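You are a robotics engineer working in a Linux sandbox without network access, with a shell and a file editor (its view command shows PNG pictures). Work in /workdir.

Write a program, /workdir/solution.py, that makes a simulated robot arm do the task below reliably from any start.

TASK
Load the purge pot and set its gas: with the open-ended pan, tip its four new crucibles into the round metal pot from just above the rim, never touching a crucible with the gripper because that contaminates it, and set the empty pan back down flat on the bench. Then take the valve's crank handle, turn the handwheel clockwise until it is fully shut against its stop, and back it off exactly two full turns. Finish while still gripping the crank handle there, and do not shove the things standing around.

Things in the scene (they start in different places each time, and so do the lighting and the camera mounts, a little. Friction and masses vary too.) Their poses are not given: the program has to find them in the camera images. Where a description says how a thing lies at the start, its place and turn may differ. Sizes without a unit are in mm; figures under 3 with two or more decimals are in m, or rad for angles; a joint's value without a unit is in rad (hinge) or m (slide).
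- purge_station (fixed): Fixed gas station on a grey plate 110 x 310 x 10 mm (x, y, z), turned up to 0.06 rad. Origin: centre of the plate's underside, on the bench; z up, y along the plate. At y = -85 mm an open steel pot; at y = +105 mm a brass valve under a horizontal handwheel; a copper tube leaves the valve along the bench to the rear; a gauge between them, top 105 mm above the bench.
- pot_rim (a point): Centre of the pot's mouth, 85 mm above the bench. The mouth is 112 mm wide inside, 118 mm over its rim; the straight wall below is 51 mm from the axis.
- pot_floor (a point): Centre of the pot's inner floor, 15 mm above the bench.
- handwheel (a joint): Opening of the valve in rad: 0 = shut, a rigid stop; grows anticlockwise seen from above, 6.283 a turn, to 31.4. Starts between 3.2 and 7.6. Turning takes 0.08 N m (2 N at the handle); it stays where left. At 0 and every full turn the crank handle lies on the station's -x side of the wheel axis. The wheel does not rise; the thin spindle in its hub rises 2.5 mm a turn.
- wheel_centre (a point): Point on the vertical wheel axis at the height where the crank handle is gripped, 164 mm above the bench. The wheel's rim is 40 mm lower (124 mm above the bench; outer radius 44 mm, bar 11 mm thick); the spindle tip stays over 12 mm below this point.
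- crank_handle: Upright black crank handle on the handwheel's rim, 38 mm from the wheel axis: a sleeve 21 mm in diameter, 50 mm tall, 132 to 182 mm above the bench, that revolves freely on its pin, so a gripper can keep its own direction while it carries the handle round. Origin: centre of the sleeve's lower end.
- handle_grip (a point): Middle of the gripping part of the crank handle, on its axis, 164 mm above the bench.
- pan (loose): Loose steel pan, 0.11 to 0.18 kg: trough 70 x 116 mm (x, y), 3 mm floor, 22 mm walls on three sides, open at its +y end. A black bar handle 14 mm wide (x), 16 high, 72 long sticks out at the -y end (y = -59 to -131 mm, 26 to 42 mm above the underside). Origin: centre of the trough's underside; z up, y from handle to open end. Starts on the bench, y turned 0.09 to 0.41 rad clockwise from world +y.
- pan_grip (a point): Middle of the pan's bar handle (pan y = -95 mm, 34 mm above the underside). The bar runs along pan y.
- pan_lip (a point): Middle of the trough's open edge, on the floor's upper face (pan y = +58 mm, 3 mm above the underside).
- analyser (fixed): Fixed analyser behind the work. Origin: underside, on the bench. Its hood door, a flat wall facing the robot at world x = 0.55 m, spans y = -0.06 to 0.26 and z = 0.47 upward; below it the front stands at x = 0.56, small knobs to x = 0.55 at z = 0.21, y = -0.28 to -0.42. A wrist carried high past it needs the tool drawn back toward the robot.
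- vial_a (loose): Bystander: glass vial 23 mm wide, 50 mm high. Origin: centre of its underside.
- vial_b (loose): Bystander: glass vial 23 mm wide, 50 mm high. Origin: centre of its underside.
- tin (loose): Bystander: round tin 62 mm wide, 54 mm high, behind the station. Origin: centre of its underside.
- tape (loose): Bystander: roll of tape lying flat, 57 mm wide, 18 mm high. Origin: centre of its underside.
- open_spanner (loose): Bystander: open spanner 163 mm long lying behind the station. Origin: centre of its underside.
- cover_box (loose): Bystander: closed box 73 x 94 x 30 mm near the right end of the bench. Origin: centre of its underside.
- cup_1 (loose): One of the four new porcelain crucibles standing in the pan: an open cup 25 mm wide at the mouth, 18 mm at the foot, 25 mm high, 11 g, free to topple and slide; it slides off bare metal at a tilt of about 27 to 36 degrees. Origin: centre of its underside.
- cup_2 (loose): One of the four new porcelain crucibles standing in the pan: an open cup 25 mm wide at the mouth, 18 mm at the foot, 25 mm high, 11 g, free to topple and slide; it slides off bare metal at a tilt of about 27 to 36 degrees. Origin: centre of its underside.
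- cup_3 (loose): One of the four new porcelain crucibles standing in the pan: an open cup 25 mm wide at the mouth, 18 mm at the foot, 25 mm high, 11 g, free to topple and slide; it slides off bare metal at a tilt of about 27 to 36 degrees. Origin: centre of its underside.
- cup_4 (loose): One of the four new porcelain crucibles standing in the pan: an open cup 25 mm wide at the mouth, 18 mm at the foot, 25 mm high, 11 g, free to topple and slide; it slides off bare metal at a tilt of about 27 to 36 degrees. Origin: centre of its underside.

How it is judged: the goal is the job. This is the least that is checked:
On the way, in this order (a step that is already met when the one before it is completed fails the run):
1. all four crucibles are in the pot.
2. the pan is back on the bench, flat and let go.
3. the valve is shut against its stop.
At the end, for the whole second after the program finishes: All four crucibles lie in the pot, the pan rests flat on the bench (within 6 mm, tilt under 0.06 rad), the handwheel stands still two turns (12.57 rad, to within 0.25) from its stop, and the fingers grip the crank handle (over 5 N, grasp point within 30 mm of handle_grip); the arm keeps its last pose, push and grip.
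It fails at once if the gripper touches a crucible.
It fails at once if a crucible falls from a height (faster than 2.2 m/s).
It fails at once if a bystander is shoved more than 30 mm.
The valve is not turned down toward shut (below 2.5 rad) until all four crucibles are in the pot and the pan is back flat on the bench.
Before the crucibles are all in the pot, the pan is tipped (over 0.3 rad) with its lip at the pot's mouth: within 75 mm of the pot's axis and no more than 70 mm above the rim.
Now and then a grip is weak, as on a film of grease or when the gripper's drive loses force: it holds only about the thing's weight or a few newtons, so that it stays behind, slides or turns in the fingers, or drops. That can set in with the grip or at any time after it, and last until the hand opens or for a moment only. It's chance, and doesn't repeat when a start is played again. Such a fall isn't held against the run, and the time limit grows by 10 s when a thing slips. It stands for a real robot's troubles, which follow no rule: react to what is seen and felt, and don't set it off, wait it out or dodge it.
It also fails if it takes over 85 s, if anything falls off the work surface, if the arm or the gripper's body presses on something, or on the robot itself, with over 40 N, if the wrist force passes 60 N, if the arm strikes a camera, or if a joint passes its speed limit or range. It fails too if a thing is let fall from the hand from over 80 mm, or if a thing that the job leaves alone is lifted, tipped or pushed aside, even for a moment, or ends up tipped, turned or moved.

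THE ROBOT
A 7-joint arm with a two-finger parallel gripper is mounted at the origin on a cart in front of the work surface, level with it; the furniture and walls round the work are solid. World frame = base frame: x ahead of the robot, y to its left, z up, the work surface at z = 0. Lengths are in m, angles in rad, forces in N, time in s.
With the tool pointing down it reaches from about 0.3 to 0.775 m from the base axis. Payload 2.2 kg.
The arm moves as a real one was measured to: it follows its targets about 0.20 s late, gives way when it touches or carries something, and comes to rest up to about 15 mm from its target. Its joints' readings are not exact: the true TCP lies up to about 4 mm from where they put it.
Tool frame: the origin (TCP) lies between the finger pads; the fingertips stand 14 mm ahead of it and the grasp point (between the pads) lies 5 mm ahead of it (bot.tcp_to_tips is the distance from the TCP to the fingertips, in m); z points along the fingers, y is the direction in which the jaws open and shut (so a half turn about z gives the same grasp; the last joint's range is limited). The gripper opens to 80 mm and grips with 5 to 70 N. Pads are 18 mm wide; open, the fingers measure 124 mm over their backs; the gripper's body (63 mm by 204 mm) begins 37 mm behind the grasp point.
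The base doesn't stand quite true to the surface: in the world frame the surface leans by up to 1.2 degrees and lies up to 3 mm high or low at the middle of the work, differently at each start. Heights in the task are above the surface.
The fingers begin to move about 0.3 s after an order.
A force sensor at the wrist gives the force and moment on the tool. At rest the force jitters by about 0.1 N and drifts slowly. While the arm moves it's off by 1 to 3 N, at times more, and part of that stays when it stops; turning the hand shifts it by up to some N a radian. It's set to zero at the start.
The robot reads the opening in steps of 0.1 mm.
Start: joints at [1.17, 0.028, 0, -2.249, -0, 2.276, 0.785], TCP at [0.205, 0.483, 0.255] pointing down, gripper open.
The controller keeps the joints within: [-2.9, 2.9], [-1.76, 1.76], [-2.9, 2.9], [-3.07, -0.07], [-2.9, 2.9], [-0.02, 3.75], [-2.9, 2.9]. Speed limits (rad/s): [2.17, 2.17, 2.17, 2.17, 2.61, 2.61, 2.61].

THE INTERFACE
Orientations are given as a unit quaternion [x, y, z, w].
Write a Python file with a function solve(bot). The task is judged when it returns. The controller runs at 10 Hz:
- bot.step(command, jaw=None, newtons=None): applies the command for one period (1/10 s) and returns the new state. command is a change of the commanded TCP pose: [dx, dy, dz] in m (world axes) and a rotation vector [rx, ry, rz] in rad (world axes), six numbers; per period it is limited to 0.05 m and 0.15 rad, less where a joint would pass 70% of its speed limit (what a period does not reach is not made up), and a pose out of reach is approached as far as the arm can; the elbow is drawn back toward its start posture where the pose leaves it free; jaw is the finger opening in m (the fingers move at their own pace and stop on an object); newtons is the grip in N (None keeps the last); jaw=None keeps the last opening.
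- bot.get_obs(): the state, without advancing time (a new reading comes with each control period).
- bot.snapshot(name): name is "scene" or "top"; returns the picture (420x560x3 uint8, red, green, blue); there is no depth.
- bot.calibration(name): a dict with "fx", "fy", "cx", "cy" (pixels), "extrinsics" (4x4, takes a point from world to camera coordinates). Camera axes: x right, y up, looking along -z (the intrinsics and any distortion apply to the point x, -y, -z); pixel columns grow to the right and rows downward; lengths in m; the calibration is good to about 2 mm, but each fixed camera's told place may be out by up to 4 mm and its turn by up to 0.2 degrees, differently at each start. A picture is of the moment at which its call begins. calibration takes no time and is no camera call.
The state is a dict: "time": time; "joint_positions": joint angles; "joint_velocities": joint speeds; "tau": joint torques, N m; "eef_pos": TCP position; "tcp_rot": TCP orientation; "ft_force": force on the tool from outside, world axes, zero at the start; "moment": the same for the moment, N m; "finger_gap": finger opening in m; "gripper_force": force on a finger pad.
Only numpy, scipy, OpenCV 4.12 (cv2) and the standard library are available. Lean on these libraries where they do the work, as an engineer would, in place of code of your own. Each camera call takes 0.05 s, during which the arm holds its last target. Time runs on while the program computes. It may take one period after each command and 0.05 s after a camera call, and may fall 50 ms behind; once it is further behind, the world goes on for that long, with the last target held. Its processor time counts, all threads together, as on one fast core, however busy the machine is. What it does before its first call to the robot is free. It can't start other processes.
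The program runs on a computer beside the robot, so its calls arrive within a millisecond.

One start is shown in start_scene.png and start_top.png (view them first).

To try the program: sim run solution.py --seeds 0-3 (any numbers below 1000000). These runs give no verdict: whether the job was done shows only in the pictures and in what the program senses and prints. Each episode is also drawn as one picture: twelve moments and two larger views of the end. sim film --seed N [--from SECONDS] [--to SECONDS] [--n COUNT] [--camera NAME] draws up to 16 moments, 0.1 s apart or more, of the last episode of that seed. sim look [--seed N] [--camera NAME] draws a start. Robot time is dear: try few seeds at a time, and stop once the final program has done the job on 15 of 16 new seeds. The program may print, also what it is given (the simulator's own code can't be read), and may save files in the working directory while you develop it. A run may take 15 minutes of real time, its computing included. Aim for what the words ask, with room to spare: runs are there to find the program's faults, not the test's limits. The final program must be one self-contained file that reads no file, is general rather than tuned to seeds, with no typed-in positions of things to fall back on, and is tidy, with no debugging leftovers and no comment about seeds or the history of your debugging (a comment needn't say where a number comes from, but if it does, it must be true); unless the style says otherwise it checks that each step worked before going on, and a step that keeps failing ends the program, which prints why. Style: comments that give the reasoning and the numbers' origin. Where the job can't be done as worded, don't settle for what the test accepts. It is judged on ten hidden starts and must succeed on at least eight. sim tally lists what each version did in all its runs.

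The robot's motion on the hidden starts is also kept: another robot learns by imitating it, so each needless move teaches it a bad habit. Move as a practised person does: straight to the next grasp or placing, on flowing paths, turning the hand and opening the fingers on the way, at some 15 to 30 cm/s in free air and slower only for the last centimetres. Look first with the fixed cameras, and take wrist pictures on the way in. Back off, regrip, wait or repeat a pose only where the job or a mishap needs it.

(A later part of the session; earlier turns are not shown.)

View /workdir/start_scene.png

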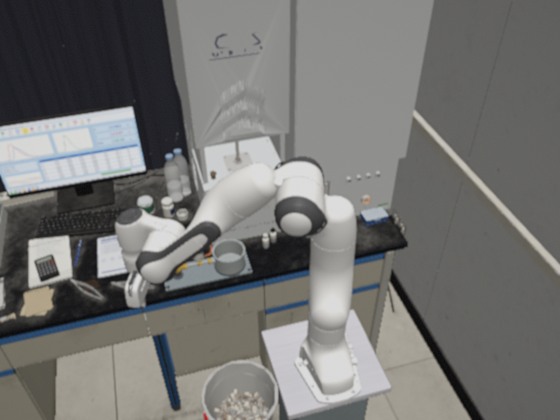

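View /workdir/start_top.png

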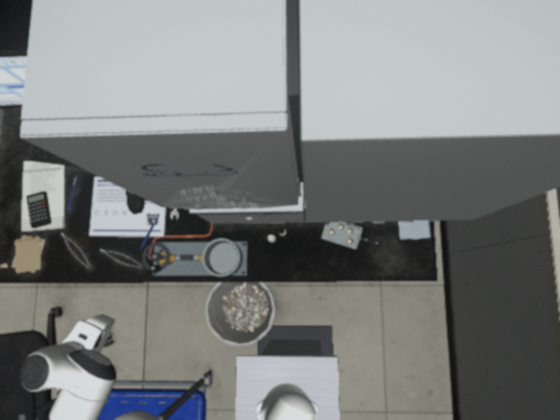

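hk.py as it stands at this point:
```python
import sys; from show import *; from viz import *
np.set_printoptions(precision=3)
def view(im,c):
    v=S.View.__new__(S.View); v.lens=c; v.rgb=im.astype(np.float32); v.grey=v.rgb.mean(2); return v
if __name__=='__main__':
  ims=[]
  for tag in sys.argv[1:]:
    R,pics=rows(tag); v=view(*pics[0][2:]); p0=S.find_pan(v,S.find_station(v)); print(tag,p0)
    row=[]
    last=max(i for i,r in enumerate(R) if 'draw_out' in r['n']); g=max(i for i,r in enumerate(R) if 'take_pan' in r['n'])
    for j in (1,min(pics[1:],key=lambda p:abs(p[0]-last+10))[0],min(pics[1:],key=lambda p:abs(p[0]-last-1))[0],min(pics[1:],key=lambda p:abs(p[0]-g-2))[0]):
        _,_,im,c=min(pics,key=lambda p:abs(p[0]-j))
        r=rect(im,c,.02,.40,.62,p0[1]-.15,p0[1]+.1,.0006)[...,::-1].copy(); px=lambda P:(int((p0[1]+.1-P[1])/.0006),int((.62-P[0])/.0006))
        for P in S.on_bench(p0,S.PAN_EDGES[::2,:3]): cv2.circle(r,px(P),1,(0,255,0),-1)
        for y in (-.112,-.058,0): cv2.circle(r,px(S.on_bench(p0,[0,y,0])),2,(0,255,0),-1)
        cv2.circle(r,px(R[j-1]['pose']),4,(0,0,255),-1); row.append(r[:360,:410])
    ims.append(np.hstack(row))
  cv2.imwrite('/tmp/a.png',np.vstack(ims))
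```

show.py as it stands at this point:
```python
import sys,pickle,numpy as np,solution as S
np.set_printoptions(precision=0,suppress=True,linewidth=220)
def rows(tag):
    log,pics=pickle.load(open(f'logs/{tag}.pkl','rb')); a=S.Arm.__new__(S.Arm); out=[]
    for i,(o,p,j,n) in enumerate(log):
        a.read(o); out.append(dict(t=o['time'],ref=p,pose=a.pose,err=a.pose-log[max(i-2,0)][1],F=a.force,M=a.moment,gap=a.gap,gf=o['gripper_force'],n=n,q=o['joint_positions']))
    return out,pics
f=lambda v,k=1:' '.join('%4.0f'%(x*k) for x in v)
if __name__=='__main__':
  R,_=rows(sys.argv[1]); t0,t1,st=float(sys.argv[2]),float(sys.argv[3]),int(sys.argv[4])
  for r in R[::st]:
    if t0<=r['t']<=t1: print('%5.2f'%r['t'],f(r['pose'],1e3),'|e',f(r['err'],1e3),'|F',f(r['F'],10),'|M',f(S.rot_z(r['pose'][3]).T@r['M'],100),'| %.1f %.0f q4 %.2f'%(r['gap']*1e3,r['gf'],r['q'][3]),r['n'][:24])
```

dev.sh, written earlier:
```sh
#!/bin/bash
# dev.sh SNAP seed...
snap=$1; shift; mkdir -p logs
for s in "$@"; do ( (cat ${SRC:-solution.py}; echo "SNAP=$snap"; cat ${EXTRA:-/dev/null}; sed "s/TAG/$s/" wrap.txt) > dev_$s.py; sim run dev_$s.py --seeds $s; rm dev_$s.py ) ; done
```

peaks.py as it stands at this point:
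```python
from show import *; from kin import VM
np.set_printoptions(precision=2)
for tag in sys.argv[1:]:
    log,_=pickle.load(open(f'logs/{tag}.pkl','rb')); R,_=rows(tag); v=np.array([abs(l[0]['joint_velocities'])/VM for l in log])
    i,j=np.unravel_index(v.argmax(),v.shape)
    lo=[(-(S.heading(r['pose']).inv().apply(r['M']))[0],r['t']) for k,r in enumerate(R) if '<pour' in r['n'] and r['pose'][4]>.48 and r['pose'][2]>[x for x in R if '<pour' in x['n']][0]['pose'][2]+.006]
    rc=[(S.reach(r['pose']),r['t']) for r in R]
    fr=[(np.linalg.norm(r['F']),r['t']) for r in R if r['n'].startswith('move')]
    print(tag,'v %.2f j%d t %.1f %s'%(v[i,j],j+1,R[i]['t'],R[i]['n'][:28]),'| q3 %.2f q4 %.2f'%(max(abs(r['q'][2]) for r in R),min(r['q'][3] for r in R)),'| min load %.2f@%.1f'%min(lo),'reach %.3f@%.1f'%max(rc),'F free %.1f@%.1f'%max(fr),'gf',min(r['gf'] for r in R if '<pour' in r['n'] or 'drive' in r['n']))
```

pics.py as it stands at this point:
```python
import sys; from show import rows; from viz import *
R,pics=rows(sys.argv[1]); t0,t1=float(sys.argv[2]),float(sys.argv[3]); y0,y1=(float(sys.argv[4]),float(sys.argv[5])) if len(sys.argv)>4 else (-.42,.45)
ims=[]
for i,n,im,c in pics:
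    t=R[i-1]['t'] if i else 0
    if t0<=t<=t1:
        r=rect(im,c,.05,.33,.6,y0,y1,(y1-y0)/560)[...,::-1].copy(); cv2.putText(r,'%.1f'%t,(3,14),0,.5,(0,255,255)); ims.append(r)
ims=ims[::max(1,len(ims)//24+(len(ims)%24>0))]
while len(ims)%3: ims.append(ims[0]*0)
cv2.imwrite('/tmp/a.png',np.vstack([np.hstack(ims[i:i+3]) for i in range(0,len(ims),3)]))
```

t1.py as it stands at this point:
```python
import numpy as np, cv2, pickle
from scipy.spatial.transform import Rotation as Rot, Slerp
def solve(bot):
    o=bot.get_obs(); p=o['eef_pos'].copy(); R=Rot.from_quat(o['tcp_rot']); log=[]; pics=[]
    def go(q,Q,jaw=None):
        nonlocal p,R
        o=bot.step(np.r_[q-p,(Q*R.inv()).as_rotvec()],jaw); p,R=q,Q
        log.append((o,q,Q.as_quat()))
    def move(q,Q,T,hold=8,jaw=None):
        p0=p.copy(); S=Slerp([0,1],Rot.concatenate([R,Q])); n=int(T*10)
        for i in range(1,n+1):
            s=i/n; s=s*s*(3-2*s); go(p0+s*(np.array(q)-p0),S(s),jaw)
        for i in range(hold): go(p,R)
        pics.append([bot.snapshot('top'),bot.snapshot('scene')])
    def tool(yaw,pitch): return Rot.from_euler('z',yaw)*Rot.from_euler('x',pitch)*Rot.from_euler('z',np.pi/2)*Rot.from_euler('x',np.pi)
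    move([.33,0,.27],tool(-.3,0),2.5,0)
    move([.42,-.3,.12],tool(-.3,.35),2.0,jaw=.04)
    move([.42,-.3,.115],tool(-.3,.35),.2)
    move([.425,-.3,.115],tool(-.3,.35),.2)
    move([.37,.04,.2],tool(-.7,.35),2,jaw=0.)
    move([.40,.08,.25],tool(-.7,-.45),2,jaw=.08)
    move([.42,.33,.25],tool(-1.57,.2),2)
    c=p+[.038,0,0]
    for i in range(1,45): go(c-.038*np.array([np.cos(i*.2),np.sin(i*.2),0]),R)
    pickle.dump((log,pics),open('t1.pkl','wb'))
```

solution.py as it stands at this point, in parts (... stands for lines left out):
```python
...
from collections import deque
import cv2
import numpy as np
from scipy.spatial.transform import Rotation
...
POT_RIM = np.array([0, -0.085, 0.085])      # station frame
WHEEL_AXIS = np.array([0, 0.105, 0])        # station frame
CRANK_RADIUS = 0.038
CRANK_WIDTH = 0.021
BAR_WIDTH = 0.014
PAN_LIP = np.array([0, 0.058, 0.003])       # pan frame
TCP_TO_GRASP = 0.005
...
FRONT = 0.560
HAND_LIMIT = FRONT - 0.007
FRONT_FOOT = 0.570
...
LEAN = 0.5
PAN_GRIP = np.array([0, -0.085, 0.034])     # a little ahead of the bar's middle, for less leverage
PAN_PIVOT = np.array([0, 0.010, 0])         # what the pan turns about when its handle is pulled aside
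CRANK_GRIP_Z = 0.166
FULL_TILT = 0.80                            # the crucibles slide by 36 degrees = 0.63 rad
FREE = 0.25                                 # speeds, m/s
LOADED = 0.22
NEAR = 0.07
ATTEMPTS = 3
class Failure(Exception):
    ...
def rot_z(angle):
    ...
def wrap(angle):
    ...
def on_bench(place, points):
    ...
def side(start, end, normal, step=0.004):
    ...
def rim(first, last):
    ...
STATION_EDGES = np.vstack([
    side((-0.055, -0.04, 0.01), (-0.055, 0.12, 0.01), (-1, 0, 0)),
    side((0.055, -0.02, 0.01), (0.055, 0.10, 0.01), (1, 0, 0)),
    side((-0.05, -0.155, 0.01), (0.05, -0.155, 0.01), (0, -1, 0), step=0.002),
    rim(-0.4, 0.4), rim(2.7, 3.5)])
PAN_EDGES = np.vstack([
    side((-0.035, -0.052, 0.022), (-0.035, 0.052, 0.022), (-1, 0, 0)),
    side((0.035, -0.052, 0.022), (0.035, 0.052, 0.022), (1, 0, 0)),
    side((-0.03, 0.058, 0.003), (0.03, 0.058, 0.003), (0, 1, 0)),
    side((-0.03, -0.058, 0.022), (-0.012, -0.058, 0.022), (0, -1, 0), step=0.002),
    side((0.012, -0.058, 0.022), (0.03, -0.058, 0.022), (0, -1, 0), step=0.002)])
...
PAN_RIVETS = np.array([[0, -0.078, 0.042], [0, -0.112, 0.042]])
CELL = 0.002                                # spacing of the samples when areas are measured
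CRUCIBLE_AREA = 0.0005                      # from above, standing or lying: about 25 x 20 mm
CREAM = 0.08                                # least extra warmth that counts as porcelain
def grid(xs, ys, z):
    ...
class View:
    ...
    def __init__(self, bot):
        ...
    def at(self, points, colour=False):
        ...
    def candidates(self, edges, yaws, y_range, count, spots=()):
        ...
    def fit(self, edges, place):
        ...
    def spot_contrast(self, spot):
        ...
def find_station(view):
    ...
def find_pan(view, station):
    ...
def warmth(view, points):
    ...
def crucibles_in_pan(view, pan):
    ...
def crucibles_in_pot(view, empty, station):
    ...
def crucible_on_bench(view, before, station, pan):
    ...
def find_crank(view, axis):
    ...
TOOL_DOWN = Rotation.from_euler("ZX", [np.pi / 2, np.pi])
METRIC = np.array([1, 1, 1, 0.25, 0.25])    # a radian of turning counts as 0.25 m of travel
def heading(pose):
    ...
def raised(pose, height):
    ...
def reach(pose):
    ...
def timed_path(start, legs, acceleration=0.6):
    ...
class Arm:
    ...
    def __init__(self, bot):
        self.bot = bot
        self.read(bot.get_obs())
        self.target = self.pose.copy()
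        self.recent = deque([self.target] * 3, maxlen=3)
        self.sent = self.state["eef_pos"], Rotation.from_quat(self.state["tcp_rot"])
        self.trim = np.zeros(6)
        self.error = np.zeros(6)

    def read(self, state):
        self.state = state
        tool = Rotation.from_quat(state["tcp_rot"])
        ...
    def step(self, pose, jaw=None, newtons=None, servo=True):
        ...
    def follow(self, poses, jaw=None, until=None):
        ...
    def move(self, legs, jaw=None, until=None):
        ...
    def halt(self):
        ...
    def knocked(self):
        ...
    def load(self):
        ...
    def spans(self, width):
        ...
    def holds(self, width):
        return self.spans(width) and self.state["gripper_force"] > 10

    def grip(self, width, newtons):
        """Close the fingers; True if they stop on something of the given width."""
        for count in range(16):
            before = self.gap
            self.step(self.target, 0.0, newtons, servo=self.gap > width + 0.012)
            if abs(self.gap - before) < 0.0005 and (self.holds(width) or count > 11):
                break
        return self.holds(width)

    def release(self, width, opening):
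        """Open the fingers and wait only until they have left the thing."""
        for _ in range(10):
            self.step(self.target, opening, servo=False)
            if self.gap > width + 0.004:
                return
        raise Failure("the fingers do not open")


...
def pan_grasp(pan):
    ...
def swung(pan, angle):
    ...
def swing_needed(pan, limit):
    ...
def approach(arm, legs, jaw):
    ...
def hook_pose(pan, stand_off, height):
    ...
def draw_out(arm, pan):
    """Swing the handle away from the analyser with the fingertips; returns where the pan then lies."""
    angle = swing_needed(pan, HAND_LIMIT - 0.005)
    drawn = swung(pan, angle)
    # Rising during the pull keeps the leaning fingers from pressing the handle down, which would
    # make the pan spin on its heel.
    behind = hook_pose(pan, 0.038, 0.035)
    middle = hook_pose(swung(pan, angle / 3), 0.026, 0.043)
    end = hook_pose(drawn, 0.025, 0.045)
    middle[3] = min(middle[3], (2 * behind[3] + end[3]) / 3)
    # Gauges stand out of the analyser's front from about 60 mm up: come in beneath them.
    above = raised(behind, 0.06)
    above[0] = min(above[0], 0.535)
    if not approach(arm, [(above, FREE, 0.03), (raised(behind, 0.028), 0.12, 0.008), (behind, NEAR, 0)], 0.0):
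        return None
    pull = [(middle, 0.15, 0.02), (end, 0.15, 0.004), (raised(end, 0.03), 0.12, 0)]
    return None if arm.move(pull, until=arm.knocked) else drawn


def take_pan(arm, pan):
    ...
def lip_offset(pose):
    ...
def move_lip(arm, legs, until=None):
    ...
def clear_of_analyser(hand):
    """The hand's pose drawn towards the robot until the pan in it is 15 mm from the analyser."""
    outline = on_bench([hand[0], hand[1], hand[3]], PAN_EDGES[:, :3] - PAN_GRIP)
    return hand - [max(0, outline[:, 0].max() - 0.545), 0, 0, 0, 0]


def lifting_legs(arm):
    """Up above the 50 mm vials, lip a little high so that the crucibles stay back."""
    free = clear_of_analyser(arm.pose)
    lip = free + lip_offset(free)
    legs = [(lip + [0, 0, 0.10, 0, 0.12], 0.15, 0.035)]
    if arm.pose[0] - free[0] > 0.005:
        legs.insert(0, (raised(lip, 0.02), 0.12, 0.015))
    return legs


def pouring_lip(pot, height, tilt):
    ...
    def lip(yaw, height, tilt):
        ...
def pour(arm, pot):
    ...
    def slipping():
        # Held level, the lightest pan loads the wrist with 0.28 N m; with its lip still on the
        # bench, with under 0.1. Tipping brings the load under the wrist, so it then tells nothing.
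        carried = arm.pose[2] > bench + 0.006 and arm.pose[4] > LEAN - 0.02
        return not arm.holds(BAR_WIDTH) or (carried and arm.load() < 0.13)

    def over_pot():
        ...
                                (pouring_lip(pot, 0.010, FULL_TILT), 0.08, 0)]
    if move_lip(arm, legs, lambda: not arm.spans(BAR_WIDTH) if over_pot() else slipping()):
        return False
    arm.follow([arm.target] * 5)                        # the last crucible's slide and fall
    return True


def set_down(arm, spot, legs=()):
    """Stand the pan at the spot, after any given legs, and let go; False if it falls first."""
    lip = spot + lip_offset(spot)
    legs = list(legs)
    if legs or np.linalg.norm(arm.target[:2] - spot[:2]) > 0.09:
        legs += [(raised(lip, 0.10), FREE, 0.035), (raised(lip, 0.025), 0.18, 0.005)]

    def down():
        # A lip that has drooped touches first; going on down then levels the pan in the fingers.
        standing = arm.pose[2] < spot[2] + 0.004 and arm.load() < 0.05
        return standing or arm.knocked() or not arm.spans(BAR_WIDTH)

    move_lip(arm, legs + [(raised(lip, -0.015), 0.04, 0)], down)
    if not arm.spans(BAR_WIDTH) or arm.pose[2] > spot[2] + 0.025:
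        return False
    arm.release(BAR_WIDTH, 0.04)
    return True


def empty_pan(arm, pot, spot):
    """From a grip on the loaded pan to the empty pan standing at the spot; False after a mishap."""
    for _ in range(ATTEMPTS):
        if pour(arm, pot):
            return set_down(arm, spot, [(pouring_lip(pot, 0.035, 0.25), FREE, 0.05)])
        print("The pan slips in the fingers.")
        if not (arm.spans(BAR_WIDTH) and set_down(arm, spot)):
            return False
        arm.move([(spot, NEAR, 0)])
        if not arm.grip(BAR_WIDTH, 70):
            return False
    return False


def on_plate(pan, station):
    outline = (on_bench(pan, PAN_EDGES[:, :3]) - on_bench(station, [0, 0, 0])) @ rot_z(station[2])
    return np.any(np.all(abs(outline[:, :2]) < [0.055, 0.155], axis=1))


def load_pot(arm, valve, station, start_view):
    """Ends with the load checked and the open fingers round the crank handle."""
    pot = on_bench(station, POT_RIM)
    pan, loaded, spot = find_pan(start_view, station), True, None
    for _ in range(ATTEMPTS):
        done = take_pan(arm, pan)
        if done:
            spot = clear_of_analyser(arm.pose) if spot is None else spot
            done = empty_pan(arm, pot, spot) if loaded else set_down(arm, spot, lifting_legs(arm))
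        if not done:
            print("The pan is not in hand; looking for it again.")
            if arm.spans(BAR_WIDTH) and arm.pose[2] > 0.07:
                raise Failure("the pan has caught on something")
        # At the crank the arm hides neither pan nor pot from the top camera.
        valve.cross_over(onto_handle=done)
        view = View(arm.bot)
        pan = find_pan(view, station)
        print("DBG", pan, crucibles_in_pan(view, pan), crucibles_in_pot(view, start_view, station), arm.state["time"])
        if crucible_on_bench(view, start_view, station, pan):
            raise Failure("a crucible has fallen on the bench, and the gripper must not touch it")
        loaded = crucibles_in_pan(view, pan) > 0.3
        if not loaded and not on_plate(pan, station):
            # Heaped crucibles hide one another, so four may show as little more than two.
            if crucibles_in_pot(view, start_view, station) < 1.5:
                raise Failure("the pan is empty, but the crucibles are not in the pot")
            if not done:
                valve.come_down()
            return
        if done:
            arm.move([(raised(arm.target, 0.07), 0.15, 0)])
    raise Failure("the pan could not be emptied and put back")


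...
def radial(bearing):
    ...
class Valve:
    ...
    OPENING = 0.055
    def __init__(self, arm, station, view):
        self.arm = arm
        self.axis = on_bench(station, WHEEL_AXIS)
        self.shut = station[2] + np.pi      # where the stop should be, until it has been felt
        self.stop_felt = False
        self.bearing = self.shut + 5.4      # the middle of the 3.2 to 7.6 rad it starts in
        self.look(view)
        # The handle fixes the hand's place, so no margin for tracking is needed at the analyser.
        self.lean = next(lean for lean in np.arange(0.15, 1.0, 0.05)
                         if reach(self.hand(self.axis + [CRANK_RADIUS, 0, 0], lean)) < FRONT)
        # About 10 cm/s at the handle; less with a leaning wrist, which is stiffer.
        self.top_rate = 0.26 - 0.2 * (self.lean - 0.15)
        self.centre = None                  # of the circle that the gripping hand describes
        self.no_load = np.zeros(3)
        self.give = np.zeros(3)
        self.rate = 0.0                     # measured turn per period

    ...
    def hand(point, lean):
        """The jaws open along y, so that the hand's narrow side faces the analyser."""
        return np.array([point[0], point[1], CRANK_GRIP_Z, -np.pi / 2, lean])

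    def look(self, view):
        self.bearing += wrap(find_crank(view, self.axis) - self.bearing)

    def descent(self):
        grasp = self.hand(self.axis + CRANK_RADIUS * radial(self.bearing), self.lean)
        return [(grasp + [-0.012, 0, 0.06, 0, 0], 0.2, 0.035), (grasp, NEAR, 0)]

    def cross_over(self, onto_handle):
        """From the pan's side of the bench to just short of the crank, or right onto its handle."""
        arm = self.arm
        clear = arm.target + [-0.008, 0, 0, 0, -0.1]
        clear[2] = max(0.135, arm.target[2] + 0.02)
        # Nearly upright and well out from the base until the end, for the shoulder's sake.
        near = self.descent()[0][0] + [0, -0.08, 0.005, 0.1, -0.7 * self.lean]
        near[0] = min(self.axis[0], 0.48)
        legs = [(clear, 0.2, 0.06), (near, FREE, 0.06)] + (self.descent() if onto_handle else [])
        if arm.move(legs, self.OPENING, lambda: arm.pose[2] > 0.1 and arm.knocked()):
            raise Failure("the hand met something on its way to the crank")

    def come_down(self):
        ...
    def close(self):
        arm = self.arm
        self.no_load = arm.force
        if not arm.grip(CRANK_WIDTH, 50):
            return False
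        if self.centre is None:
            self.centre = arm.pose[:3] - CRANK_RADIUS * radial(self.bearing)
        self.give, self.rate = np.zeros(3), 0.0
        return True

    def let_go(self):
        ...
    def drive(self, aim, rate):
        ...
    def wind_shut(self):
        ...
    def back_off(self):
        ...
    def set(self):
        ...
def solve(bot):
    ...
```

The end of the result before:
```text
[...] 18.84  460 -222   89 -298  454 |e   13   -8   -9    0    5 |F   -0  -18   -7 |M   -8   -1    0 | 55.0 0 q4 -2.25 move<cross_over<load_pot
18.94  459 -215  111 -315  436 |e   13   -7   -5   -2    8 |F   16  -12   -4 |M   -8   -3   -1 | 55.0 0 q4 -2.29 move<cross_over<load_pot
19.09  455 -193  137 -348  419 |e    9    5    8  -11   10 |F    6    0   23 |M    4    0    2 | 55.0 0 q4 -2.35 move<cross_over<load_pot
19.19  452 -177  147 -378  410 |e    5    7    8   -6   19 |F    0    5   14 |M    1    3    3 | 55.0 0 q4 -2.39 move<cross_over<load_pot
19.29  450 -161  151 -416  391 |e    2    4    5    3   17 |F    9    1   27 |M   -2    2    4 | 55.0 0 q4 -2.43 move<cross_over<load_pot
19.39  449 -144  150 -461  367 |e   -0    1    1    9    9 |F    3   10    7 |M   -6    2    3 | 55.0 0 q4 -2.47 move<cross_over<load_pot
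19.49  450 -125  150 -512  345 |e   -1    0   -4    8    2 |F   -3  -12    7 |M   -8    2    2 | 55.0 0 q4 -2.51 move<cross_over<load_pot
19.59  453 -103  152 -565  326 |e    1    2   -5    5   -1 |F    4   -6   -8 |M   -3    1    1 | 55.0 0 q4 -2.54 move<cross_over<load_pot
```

```bash
cd /workdir; python3 - <<'E'
s=open('solution.py').read()
def rep(a,b):
    global s
    assert s.count(a)==1,(s.count(a),a); s=s.replace(a,b)
rep('''    return None if arm.move(pull, until=arm.knocked) else drawn
''','''    if arm.move(pull, until=arm.knocked):
        return None
    # The fingers also drag the pan backwards, by about 14 mm a radian (seen in the top pictures).
    return np.append(on_bench(drawn, [0, -0.014 * angle, 0])[:2], drawn[2])
''')
rep('''        self.error = np.zeros(6)

''','''        self.error = np.zeros(6)
        self.closing_load = 0.0             # what load() added up to while the fingers last closed
        self.released_at = None             # where the hand was when it last let go

''')
rep('''        for count in range(16):
            before = self.gap
            self.step(self.target, 0.0, newtons, servo=self.gap > width + 0.012)
''','''        unloaded, self.closing_load = self.load(), 0.0
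        for count in range(16):
            before = self.gap
            self.step(self.target, 0.0, newtons, servo=self.gap > width + 0.006)
            self.closing_load += self.load() - unloaded
''')
rep('''                break
        return self.holds(width)
''','''                break
        return self.spans(width)
''')
rep('''        for _ in range(10):
            self.step(self.target, opening, servo=False)
''','''        for _ in range(10):
            if self.spans(width):
                self.released_at = self.pose
            self.step(self.target, opening, servo=False)
''')
rep('''until the pan in it is 15 mm from the analyser."""''','''until hand and pan are 15 mm from the analyser."""''')
rep("max(0, outline[:, 0].max() - 0.545)","max(0, max(outline[:, 0].max(), reach(hand)) - (FRONT - 0.015))")
rep("if arm.pose[0] - free[0] > 0.005:","if arm.pose[0] - free[0] > 0.012:")
rep('''        # Held level, the lightest pan loads the wrist with 0.28 N m; with its lip still on the
        # bench, with under 0.1. Tipping brings the load under the wrist, so it then tells nothing.
        carried = arm.pose[2] > bench + 0.006 and arm.pose[4] > LEAN - 0.02
        return not arm.holds(BAR_WIDTH) or (carried and arm.load() < 0.13)
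''','''        # Lifted level, the lightest pan loads the wrist with 0.28 N m; with its lip left on the
        # bench, with under 0.1. Further on, speeding up and slowing down blur the difference.
        rising = 0.006 < arm.pose[2] - bench < 0.06
        return not arm.holds(BAR_WIDTH) or (rising and arm.load() < 0.13)
''')
a=s.index("def set_down"); b=s.index("def on_plate")
s=s[:a]+'''def set_down(arm, spot, legs=()):
    """Stand the pan at the spot, after any given legs, and let go; False if it falls first."""
    lip = spot + lip_offset(spot)
    legs = list(legs)
    if legs or arm.pose[2] > spot[2] + 0.06:
        legs += [(raised(lip, 0.10), FREE, 0.035), (raised(lip, 0.025), 0.18, 0.005)]

    def down():
        # A lip that has drooped touches first; going on down then levels the pan in the fingers.
        standing = arm.pose[2] < spot[2] + 0.005 and arm.load() < 0.05
        return standing or arm.knocked() or not arm.spans(BAR_WIDTH)

    move_lip(arm, legs + [(raised(lip, -0.015), 0.04, 0)], down)
    if not arm.spans(BAR_WIDTH):
        return False
    if arm.pose[2] > spot[2] + 0.03:
        raise Failure("the pan has caught on something on its way down")
    arm.release(BAR_WIDTH, 0.04)
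    return True


def empty_pan(arm, pot, spot):
    """From a grip on the loaded pan to the empty pan standing at the spot; False after a mishap."""
    for _ in range(ATTEMPTS):
        if pour(arm, pot):
            return set_down(arm, spot, [(pouring_lip(pot, 0.035, 0.25), FREE, 0.05)])
        print("The pan is not firmly held.")
        # Hardly lifted, it goes straight back down; otherwise back to the spot, which is known free.
        place = spot.copy()
        if arm.pose[2] < spot[2] + 0.06:
            place[:2] = arm.pose[:2]
        if not (arm.spans(BAR_WIDTH) and set_down(arm, place)):
            return False
        arm.move([(place, NEAR, 0)])
        if not arm.grip(BAR_WIDTH, 70):
            return False
    return False


'''+s[b:]
rep('''            print("The pan is not in hand; looking for it again.")
            if arm.spans(BAR_WIDTH) and arm.pose[2] > 0.07:
                raise Failure("the pan has caught on something")
''','''            print("The pan is not in hand; looking for it again.")
            if arm.spans(BAR_WIDTH):
                arm.release(BAR_WIDTH, 0.04)
''')
rep('''            if not done:
                valve.come_down()
            return
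''','''            if done:
                valve.correct(arm.released_at, pan)
            else:
                valve.come_down()
            return
''')
rep('''        grasp = self.hand(self.axis + CRANK_RADIUS * radial(self.bearing), self.lean)
        return [(grasp + [-0.012, 0, 0.06, 0, 0], 0.2, 0.035), (grasp, NEAR, 0)]
''','''        grasp = self.grasp()
        return [(grasp + [-0.012, 0, 0.06, 0, 0], 0.2, 0.035), (grasp, NEAR, 0)]
''')
rep('''    def descent(self):''','''    def grasp(self):
        return self.hand(self.axis + [self.shift, 0, 0] + CRANK_RADIUS * radial(self.bearing), self.lean)

    def correct(self, hand, pan):
        """Take out the camera's error in x, where the 18 mm pads leave little room.

        The fingers left the pan's handle centred on the hand, so any sideways gap between the two
        is that error. It is not quite the same at the crank, hence only most of it is applied.
        """
        sideways = radial(pan[2])
        self.shift = 0.8 * np.clip((hand - pan_grasp(pan))[:3] @ sideways, -0.009, 0.009) * sideways[0]
        self.arm.target = self.grasp()

    def descent(self):''')
rep('''        self.centre = None  ''','''        self.shift = 0.0                    # from the camera's x to the arm's
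        self.centre = None  ''')
rep("[-0.008, 0, 0, 0, -0.1]","[-0.02, 0, 0, 0, -0.1]")
rep("[0, -0.08, 0.005, 0.1, -0.7 * self.lean]","[0, -0.08, 0.005, 0.2, -0.7 * self.lean]")
rep("(near, FREE, 0.06)]","(near, 0.24, 0.06)]")
rep('''        if not arm.grip(CRANK_WIDTH, 50):
            return False
''','''        if not arm.grip(CRANK_WIDTH, 50):
            # Squeezed out past the pads' edge, the handle pushed the fingers away from its side.
            self.shift += 0.006 * np.sign(arm.closing_load)
            return False
''')
rep('''        print("DBG", pan,''','''        print("DBG", np.round(pan, 3),''')
rep('''        self.arm.target = self.grasp()
''','''        self.arm.target = self.grasp()
        print("DBG shift", self.shift)
''')
open('solution.py','w').write(s)
E
sed -i "s/and r\['pose'\]\[4\]>.48 and r\['pose'\]\[2\]>\[x for x in R if '<pour' in x\['n'\]\]\[0\]\['pose'\]\[2\]+.006/and .006<r['pose'][2]-[x for x in R if '<pour' in x['n']][0]['pose'][2]<.06/" peaks.py
./dev.sh 0 31 20 5 4 35 2>&1 | grep -v -E "drawn|1 run|printed"; python3 peaks.py 31 20 5 4 35
```

```text
seed 31: ran (33.01 s, 0.21 s of it while the program computed)
  peaks (forces smoothed over 0.04 s; joint_speed as a share of its limit): {'wrist_N': 12.47, 'joint_speed': 0.66}
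    DBG [ 0.474 -0.245 -0.275] 0.0 3.832 18.775
    DBG shift -0.0005858585739172012
    DBG stop 0.06343435500999739 9.882678117297035
    DBG end 0.037307606287715345
    The pot is loaded and the valve stands two turns open.
seed 20: ran (32.74 s, 0.14 s of it while the program computed)
  peaks (forces smoothed over 0.04 s; joint_speed as a share of its limit): {'wrist_N': 10.45, 'joint_speed': 0.53}
    DBG [ 0.444 -0.348  0.028] 0.0 3.928 20.8417
    DBG shift 5.212409646116761e-05
    DBG stop -0.03261492951188627 9.494940434998592
    DBG end 0.03200644325349877
    The pot is loaded and the valve stands two turns open.
seed 5: ran (31.67 s, 0.17 s of it while the program computed)
  peaks (forces smoothed over 0.04 s; joint_speed as a share of its limit): {'wrist_N': 10.61, 'joint_speed': 0.55}
    DBG [ 0.492 -0.279 -0.616] 0.0 5.072 20.4417
    DBG shift 0.002252552851969761
    DBG stop 0.0017514583122002492 9.588425363814203
    DBG end -0.0072254761951935365
    The pot is loaded and the valve stands two turns open.
seed 4: ran (28.8 s, 0.2 s of it while the program computed)
  peaks (forces smoothed over 0.04 s; joint_speed as a share of its limit): {'wrist_N': 11.64, 'joint_speed': 0.62}
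    DBG [ 0.48  -0.071 -0.41 ] 0.0 5.191999999999999 16.575
    DBG shift 0.004380456263002789
    DBG stop -0.02431205962354399 9.941836465054864
    DBG end -0.0058504765768798705
    The pot is loaded and the valve stands two turns open.
seed 35: ran (33.06 s, 0.16 s of it while the program computed)
  peaks (forces smoothed over 0.04 s; joint_speed as a share of its limit): {'wrist_N': 10.85, 'joint_speed': 0.55}
    DBG [ 0.473 -0.203 -0.293] 0.0 5.32 21.6417
    DBG shift 0.002233441044699946
    DBG stop 0.008648888423770984 10.197237205019562
    DBG end 0.04487427036380964
    The pot is loaded and the valve stands two turns open.
31 v 0.66 j7 t 18.1 move<cross_over<load_pot | q3 0.65 q4 -2.82 | min load 0.29@7.0 reach 0.561@21.7 F free 3.6@6.7 gf 49.95832219719887
20 v 0.53 j7 t 9.6 move_lip<pour<empty_pan | q3 0.67 q4 -2.78 | min load 0.31@7.1 reach 0.558@5.1 F free 3.1@19.2 gf 49.973405599594116
5 v 0.55 j7 t 11.9 move_lip<set_down<empty_pan | q3 0.64 q4 -2.73 | min load 0.40@6.8 reach 0.548@6.1 F free 6.1@15.1 gf 49.63555382564664
4 v 0.62 j7 t 10.5 move_lip<set_down<empty_pan | q3 0.55 q4 -2.79 | min load 0.33@6.2 reach 0.556@5.6 F free 3.9@6.8 gf 49.98424172401428
35 v 0.54 j7 t 13.9 move_lip<set_down<empty_pan | q3 0.58 q4 -2.73 | min load 0.32@9.5 reach 0.553@17.6 F free 7.9@16.6 gf 49.81447622005362
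```

```bash
cd /workdir; cat > ends.py <<'E'
import sys; from hk import *
ims=[]
for tag in sys.argv[1:]:
    R,pics=rows(tag); row=[]
    for _,_,im,c in (pics[0],pics[-1]):
        r=rect(im,c,.02,.37,.6,-.52,.33,.0011)[...,::-1].copy(); cv2.putText(r,tag,(3,14),0,.5,(0,255,255)); row.append(r)
    ims.append(np.hstack(row))
cv2.imwrite('/tmp/a.png',np.vstack(ims))
E
python3 ends.py 31 20 5 4 35 12 24 13; python3 show.py 4 3.4 7 1; ls -t pics | head -5
```

View /tmp/a.png

```text
 3.48  450 -117  111 -409  448 |e   -3    1    5    2   -8 |F    9   -8   -4 |M   -4   -1   -0 | 65.2 0 q4 -2.46 move<approach<take_pan
 3.58  452 -133  101 -410  468 |e   -2    1    4    2  -10 |F   11   -6   11 |M   -5   -1   -2 | 65.2 0 q4 -2.42 move<approach<take_pan
 3.67  453 -143   89 -410  480 |e   -2    0    3    2  -11 |F   -8   -8   -8 |M   -7   -1   -0 | 65.2 0 q4 -2.39 move<approach<take_pan
 3.77  453 -148   76 -409  486 |e   -2    1    1    3  -12 |F    1   -4    3 |M   -9   -1   -1 | 65.2 0 q4 -2.37 move<approach<take_pan
 3.88  454 -148   64 -409  491 |e   -1    2   -1    4   -9 |F   -2    3  -14 |M   -5    2   -0 | 65.2 0 q4 -2.35 move<approach<take_pan
 3.98  455 -147   54 -408  498 |e    0    4   -3    4   -2 |F   -1   -7   -2 |M   -2    3    1 | 65.2 0 q4 -2.34 move<approach<take_pan
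 4.08  456 -145   47 -408  506 |e    1    5   -3    4    6 |F   -0    6  -11 |M    0    4    2 | 65.2 0 q4 -2.33 move<approach<take_pan
 4.17  457 -146   41 -408  508 |e    2    4   -2    4    8 |F    1  -11   -2 |M   -0    2    1 | 65.2 0 q4 -2.32 move<approach<take_pan
 4.28  456 -148   37 -409  507 |e    2    3   -0    3    7 |F    4    1  -12 |M   -3    2    0 | 65.2 0 q4 -2.32 take_pan<load_pot
 4.38  456 -150   34 -411  505 |e    1    1   -0    2    5 |F    2   -0   -5 |M   -5    1    1 | 65.2 0 q4 -2.32 take_pan<load_pot
 4.47  456 -150   33 -413  505 |e    1    0   -1   -1    5 |F    1    2   -1 |M   -1    3    0 | 65.2 0 q4 -2.32 take_pan<load_pot
 4.58  457 -150   32 -415  506 |e    2    0   -2   -2    6 |F    1    6   -2 |M   -0    2    1 | 59.0 0 q4 -2.32 take_pan<load_pot
 4.67  458 -150   32 -416  507 |e    3    1   -2   -3    7 |F    5    3   -2 |M   -0    3    1 | 49.5 0 q4 -2.32 take_pan<load_pot
 4.78  458 -149   31 -417  508 |e    3    1   -3   -5    8 |F    4   -0    1 |M   -0    2    0 | 39.6 0 q4 -2.32 take_pan<load_pot
 4.88  459 -149   31 -419  509 |e    4    1   -3   -6    9 |F    8    2    4 |M   -0   -4   -2 | 29.5 0 q4 -2.32 take_pan<load_pot
 4.97  459 -150   30 -419  510 |e    4    1   -4   -6   10 |F    4    2    0 |M    3   -2   -1 | 22.3 0 q4 -2.32 take_pan<load_pot
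 5.08  459 -150   30 -414  509 |e    4    0   -4   -2    9 |F    3    7   -2 |M    3   -1   -1 | 19.4 0 q4 -2.32 grip<take_pan<load_pot
 5.17  458 -151   30 -408  508 |e    3   -0   -4    4    8 |F    5    5   -1 |M    4   -1   -1 | 17.3 0 q4 -2.32 grip<take_pan<load_pot
 5.28  458 -151   30 -405  508 |e    3   -1   -4    7    8 |F    5   -0    3 |M    2   -4   -3 | 15.4 0 q4 -2.32 grip<take_pan<load_pot
 5.38  459 -151   30 -403  509 |e    4   -1   -4   10    9 |F   -8    5   15 |M   10   22   10 | 13.2 70 q4 -2.32 grip<take_pan<load_pot
 5.47  459 -151   29 -400  511 |e    4   -1   -5   12   11 |F   -1    3   12 |M   13   20    7 | 13.2 70 q4 -2.32 grip<take_pan<load_pot
 5.58  459 -151   29 -397  512 |e    4   -1   -5   15   12 |F   -2    5   10 |M   13   22    9 | 13.2 70 q4 -2.32 move_lip<pour<empty_pan
 5.67  459 -151   30 -396  512 |e    4   -1   -4   16   12 |F    4    3  -15 |M  -17    4    0 | 13.2 70 q4 -2.32 move_lip<pour<empty_pan
 5.78  459 -152   31 -398  511 |e    4   -2   -5   14    8 |F   -1    1  -22 |M  -32    5    2 | 13.2 70 q4 -2.32 move_lip<pour<empty_pan
 5.88  459 -154   35 -399  510 |e    5   -3   -8   11   -5 |F    0   -4  -29 |M  -37    2    1 | 13.2 70 q4 -2.32 move_lip<pour<empty_pan
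 5.97  459 -156   43 -400  518 |e    6   -4  -11    9  -15 |F   12   -8  -30 |M  -36    1    0 | 13.2 70 q4 -2.33 move_lip<pour<empty_pan
 6.08  458 -156   55 -401  538 |e    7   -4  -10    7  -14 |F    4    3  -24 |M  -35    1   -0 | 13.2 70 q4 -2.34 move_lip<pour<empty_pan
 6.17  456 -156   70 -400  564 |e    6   -4   -7    6   -7 |F    7    5  -33 |M  -33    3    0 | 13.2 70 q4 -2.35 move_lip<pour<empty_pan
 6.28  454 -156   85 -400  589 |e    5   -3   -3    4   -1 |F   -3   -8  -25 |M  -34    0   -1 | 13.2 70 q4 -2.36 move_lip<pour<empty_pan
 6.38  450 -153   99 -403  607 |e    4   -3   -1    1    0 |F    5   -9  -21 |M  -35   -2   -2 | 13.2 70 q4 -2.38 move_lip<pour<empty_pan
 6.47  446 -146  110 -409  615 |e    3   -3   -0   -0   -0 |F    3  -27  -24 |M  -45   -7   -7 | 13.2 70 q4 -2.41 move_lip<pour<empty_pan
 6.58  440 -132  118 -416  619 |e    2   -0   -0    0    6 |F    3   -3  -28 |M  -36   -3   -3 | 13.2 70 q4 -2.45 move_lip<pour<empty_pan
 6.67  432 -112  124 -424  613 |e    2    0   -1    6   12 |F    5  -12  -21 |M  -35   -1    0 | 13.2 70 q4 -2.50 move_lip<pour<empty_pan
 6.78  424  -91  129 -433  593 |e    2    1   -2   12    8 |F   -3   -2  -38 |M  -36    2    2 | 13.2 70 q4 -2.56 move_lip<pour<empty_pan
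 6.88  416  -68  135 -446  572 |e    4    2   -2   13    1 |F    6    5  -28 |M  -32   -0    1 | 13.2 70 q4 -2.61 move_lip<pour<empty_pan
 6.97  409  -46  142 -460  550 |e    4    4   -2   15   -6 |F   21    4  -15 |M  -23    3    2 | 13.2 70 q4 -2.67 move_lip<pour<empty_pan
film_59_35.png
film_58_4.png
film_57_5.png
film_56_20.png
film_55_31.png
```

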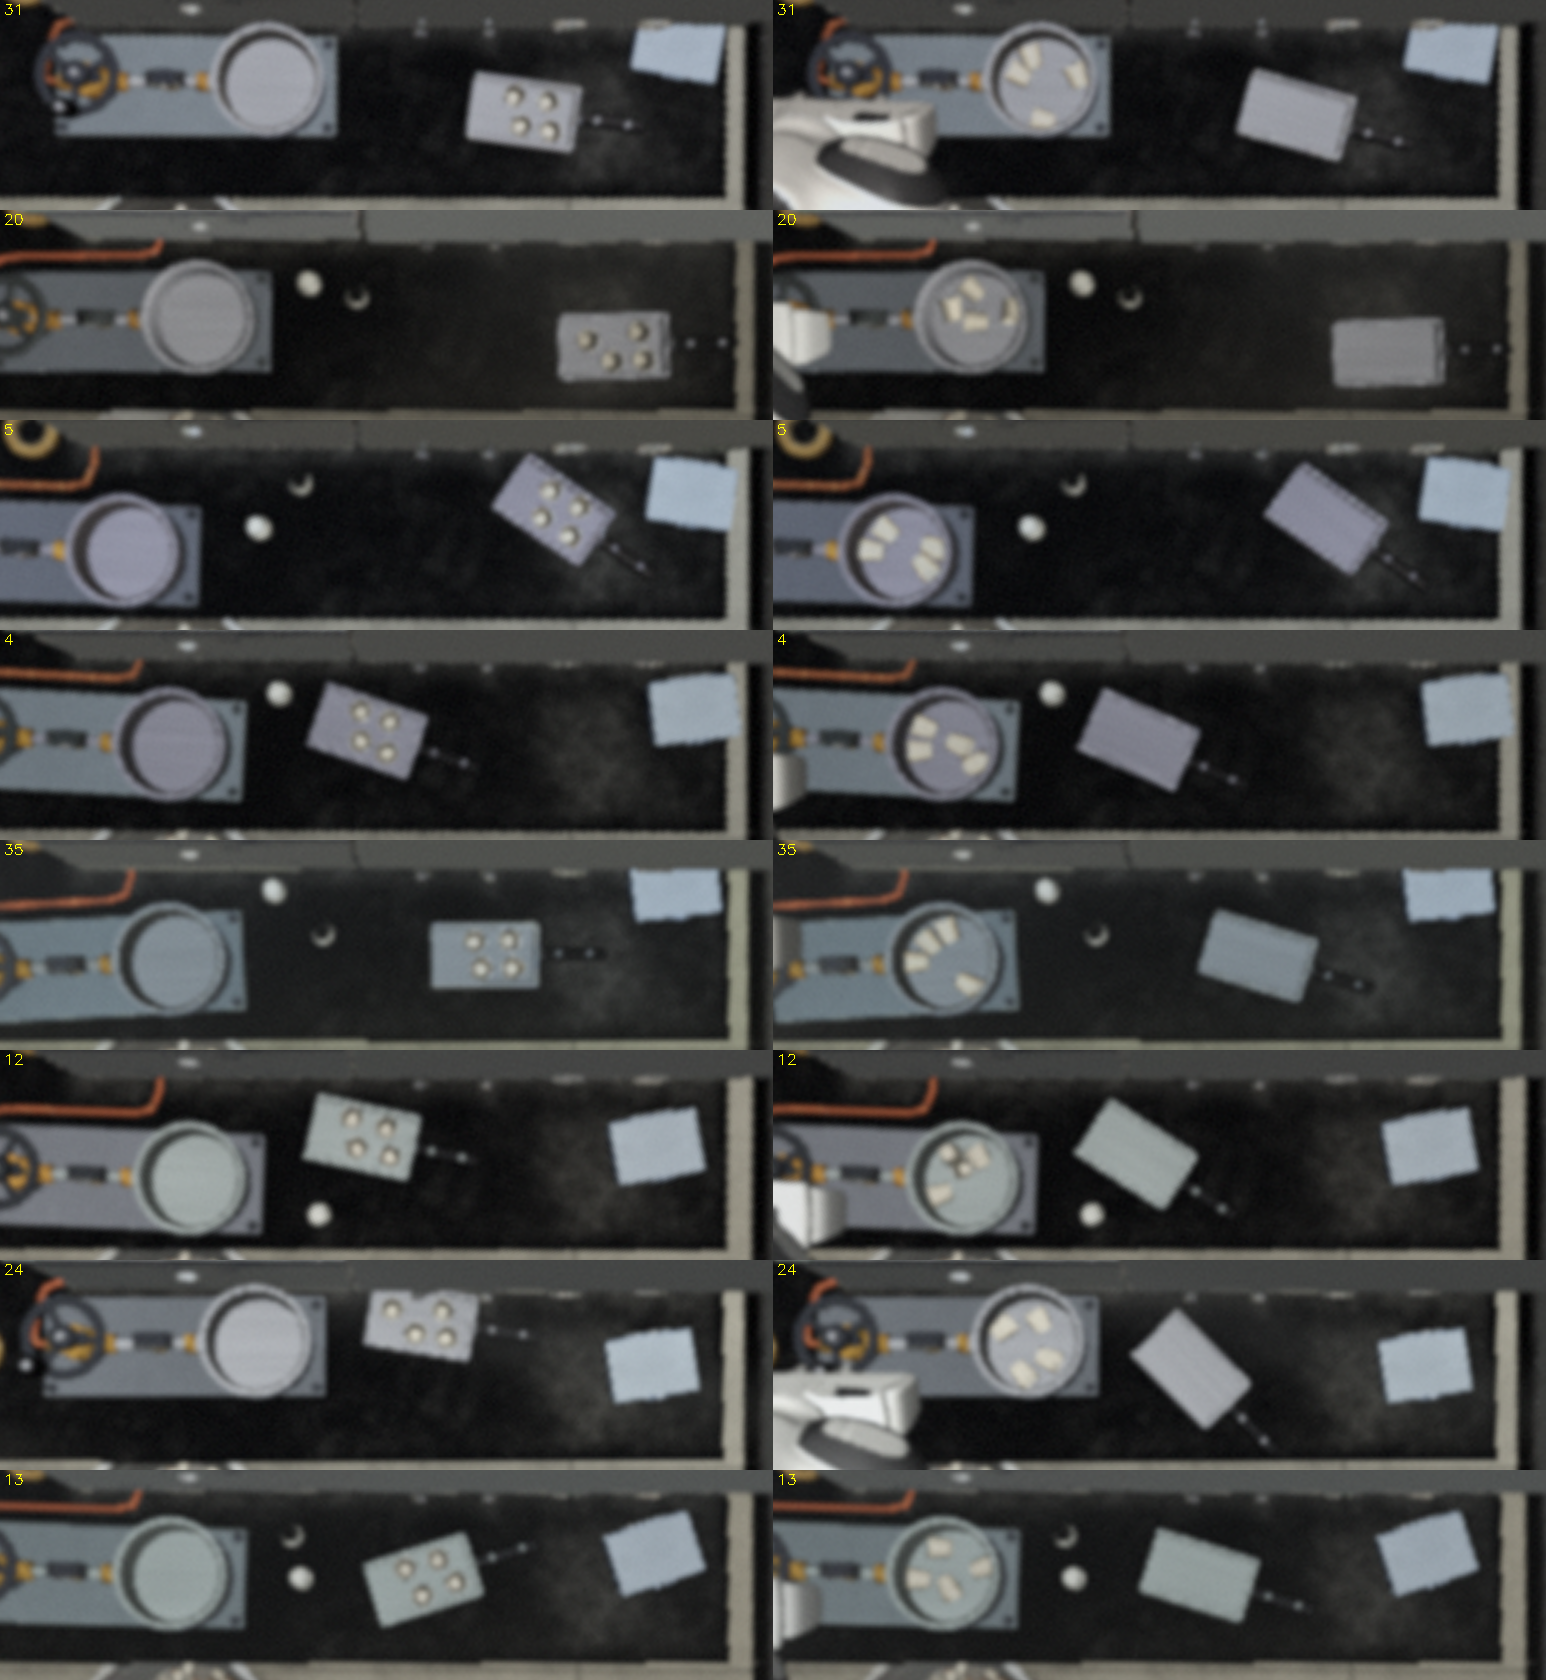

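```bash
cd /workdir; python3 - <<'E'
s=open('solution.py').read()
s=s.replace("lip + [0, 0, 0.10, 0, 0.12]","lip + [0, 0, 0.11, 0, 0.12]").replace("(raised(lip, 0.10), FREE, 0.035)","(raised(lip, 0.11), FREE, 0.035)")
open('solution.py','w').write(s)
w=open('wrap.txt').read()
w=w.replace("o=bot.step(c,jaw,newtons); f=sys._getframe(1); names=[]; pose=f.f_locals['pose']","f=sys._getframe(1); names=[]; pose=f.f_locals['pose']")
w=w.replace("            log.append((o,","            o=globals()['FAULT'](bot,c,jaw,newtons,names) if 'FAULT' in globals() else bot.step(c,jaw,newtons)\n            log.append((o,")
open('wrap.txt','w').write(w)
base='''
class F:
    def __init__(s,where,after,fake,opened=0): s.where,s.after,s.fake,s.opened=where,after,fake,opened; s.n=0; s.state=0; s.N=50; s.k=0
    def act(s,c,jaw,N,names):
        if s.where in names: s.n+=1
        if s.state==0 and s.n>s.after: s.state=1; print('FAULT on',s.where)
        if s.state==1 and jaw is not None and jaw>.025: s.state=2
        if s.state==1 and s.opened:
            s.k+=1
            if s.k>s.opened: s.state=2; return 0.,N,False
            return .04,N,True
        return (jaw,5,s.fake) if s.state==1 else (jaw,N,False)
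def FAULT(bot,c,jaw,N,names):
    fake=False
    for f in FS:
        jaw,N,k=f.act(c,jaw,N,names); fake|=k
    o=dict(bot.step(c,jaw,N))
    if fake and o['gripper_force']>1: o['gripper_force']=50
    if any(f.opened and f.state==1 and f.where!='set_down' for f in FS): o['gripper_force']=50; o['finger_gap']=.0202
    return o
'''
open('fA.txt','w').write(base+"FS=[F('grip',0,True),F('back_off',12,True,8)]\n")
open('fB.txt','w').write(base+"FS=[F('pour',16,False),F('wind_shut',8,False)]\n")
open('fC.txt','w').write(base+"FS=[F('pour',34,True)]\n_c=Valve.correct\ndef _k(s,h,p):\n    _c(s,h,p); s.shift+=.014; s.arm.target=s.grasp()\nValve.correct=_k\n")
E
for p in "A 2" "B 3" "C 9"; do set -- $p; EXTRA=f$1.txt ./dev.sh 0 $2 | grep -v -E "1 run|printed"; done; python3 ends.py 2 3 9
```

View /tmp/a.png

```text
seed 2: ran (19.37 s, 0.17 s of it while the program computed)
  peaks (forces smoothed over 0.04 s; joint_speed as a share of its limit): {'wrist_N': 2.35, 'joint_speed': 0.57}
    FAULT on grip
    DBG [ 0.453 -0.15  -0.033] 0.0 0.0 17.9417
    Stopped: a crucible has fallen on the bench, and the gripper must not touch it
seed 2 drawn, picture: /workdir/pics/film_60_2.png
seed 3: ran (26.3 s, 0.2 s of it while the program computed)
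  peaks (forces smoothed over 0.04 s; joint_speed as a share of its limit): {'wrist_N': 7.74, 'joint_speed': 0.54}
    FAULT on pour
    The pan is not firmly held.
    DBG [ 0.466 -0.223 -0.182] 0.0 0.0 24.85
    Stopped: a crucible has fallen on the bench, and the gripper must not touch it
seed 3 drawn, picture: /workdir/pics/film_61_3.png
seed 9: ran (29.63 s, 0.23 s of it while the program computed)
  peaks (forces smoothed over 0.04 s; joint_speed as a share of its limit): {'wrist_N': 10.07, 'joint_speed': 0.62}
    FAULT on pour
    DBG [ 0.45  -0.066 -0.153] 0.0 4.327999999999999 17.1083
    DBG shift -0.0021097494116104876
    DBG stop -0.07578651128975711 8.280347147767477
    DBG end 0.028047798392467627
    The pot is loaded and the valve stands two turns open.
seed 9 drawn, picture: /workdir/pics/film_62_9.png
```

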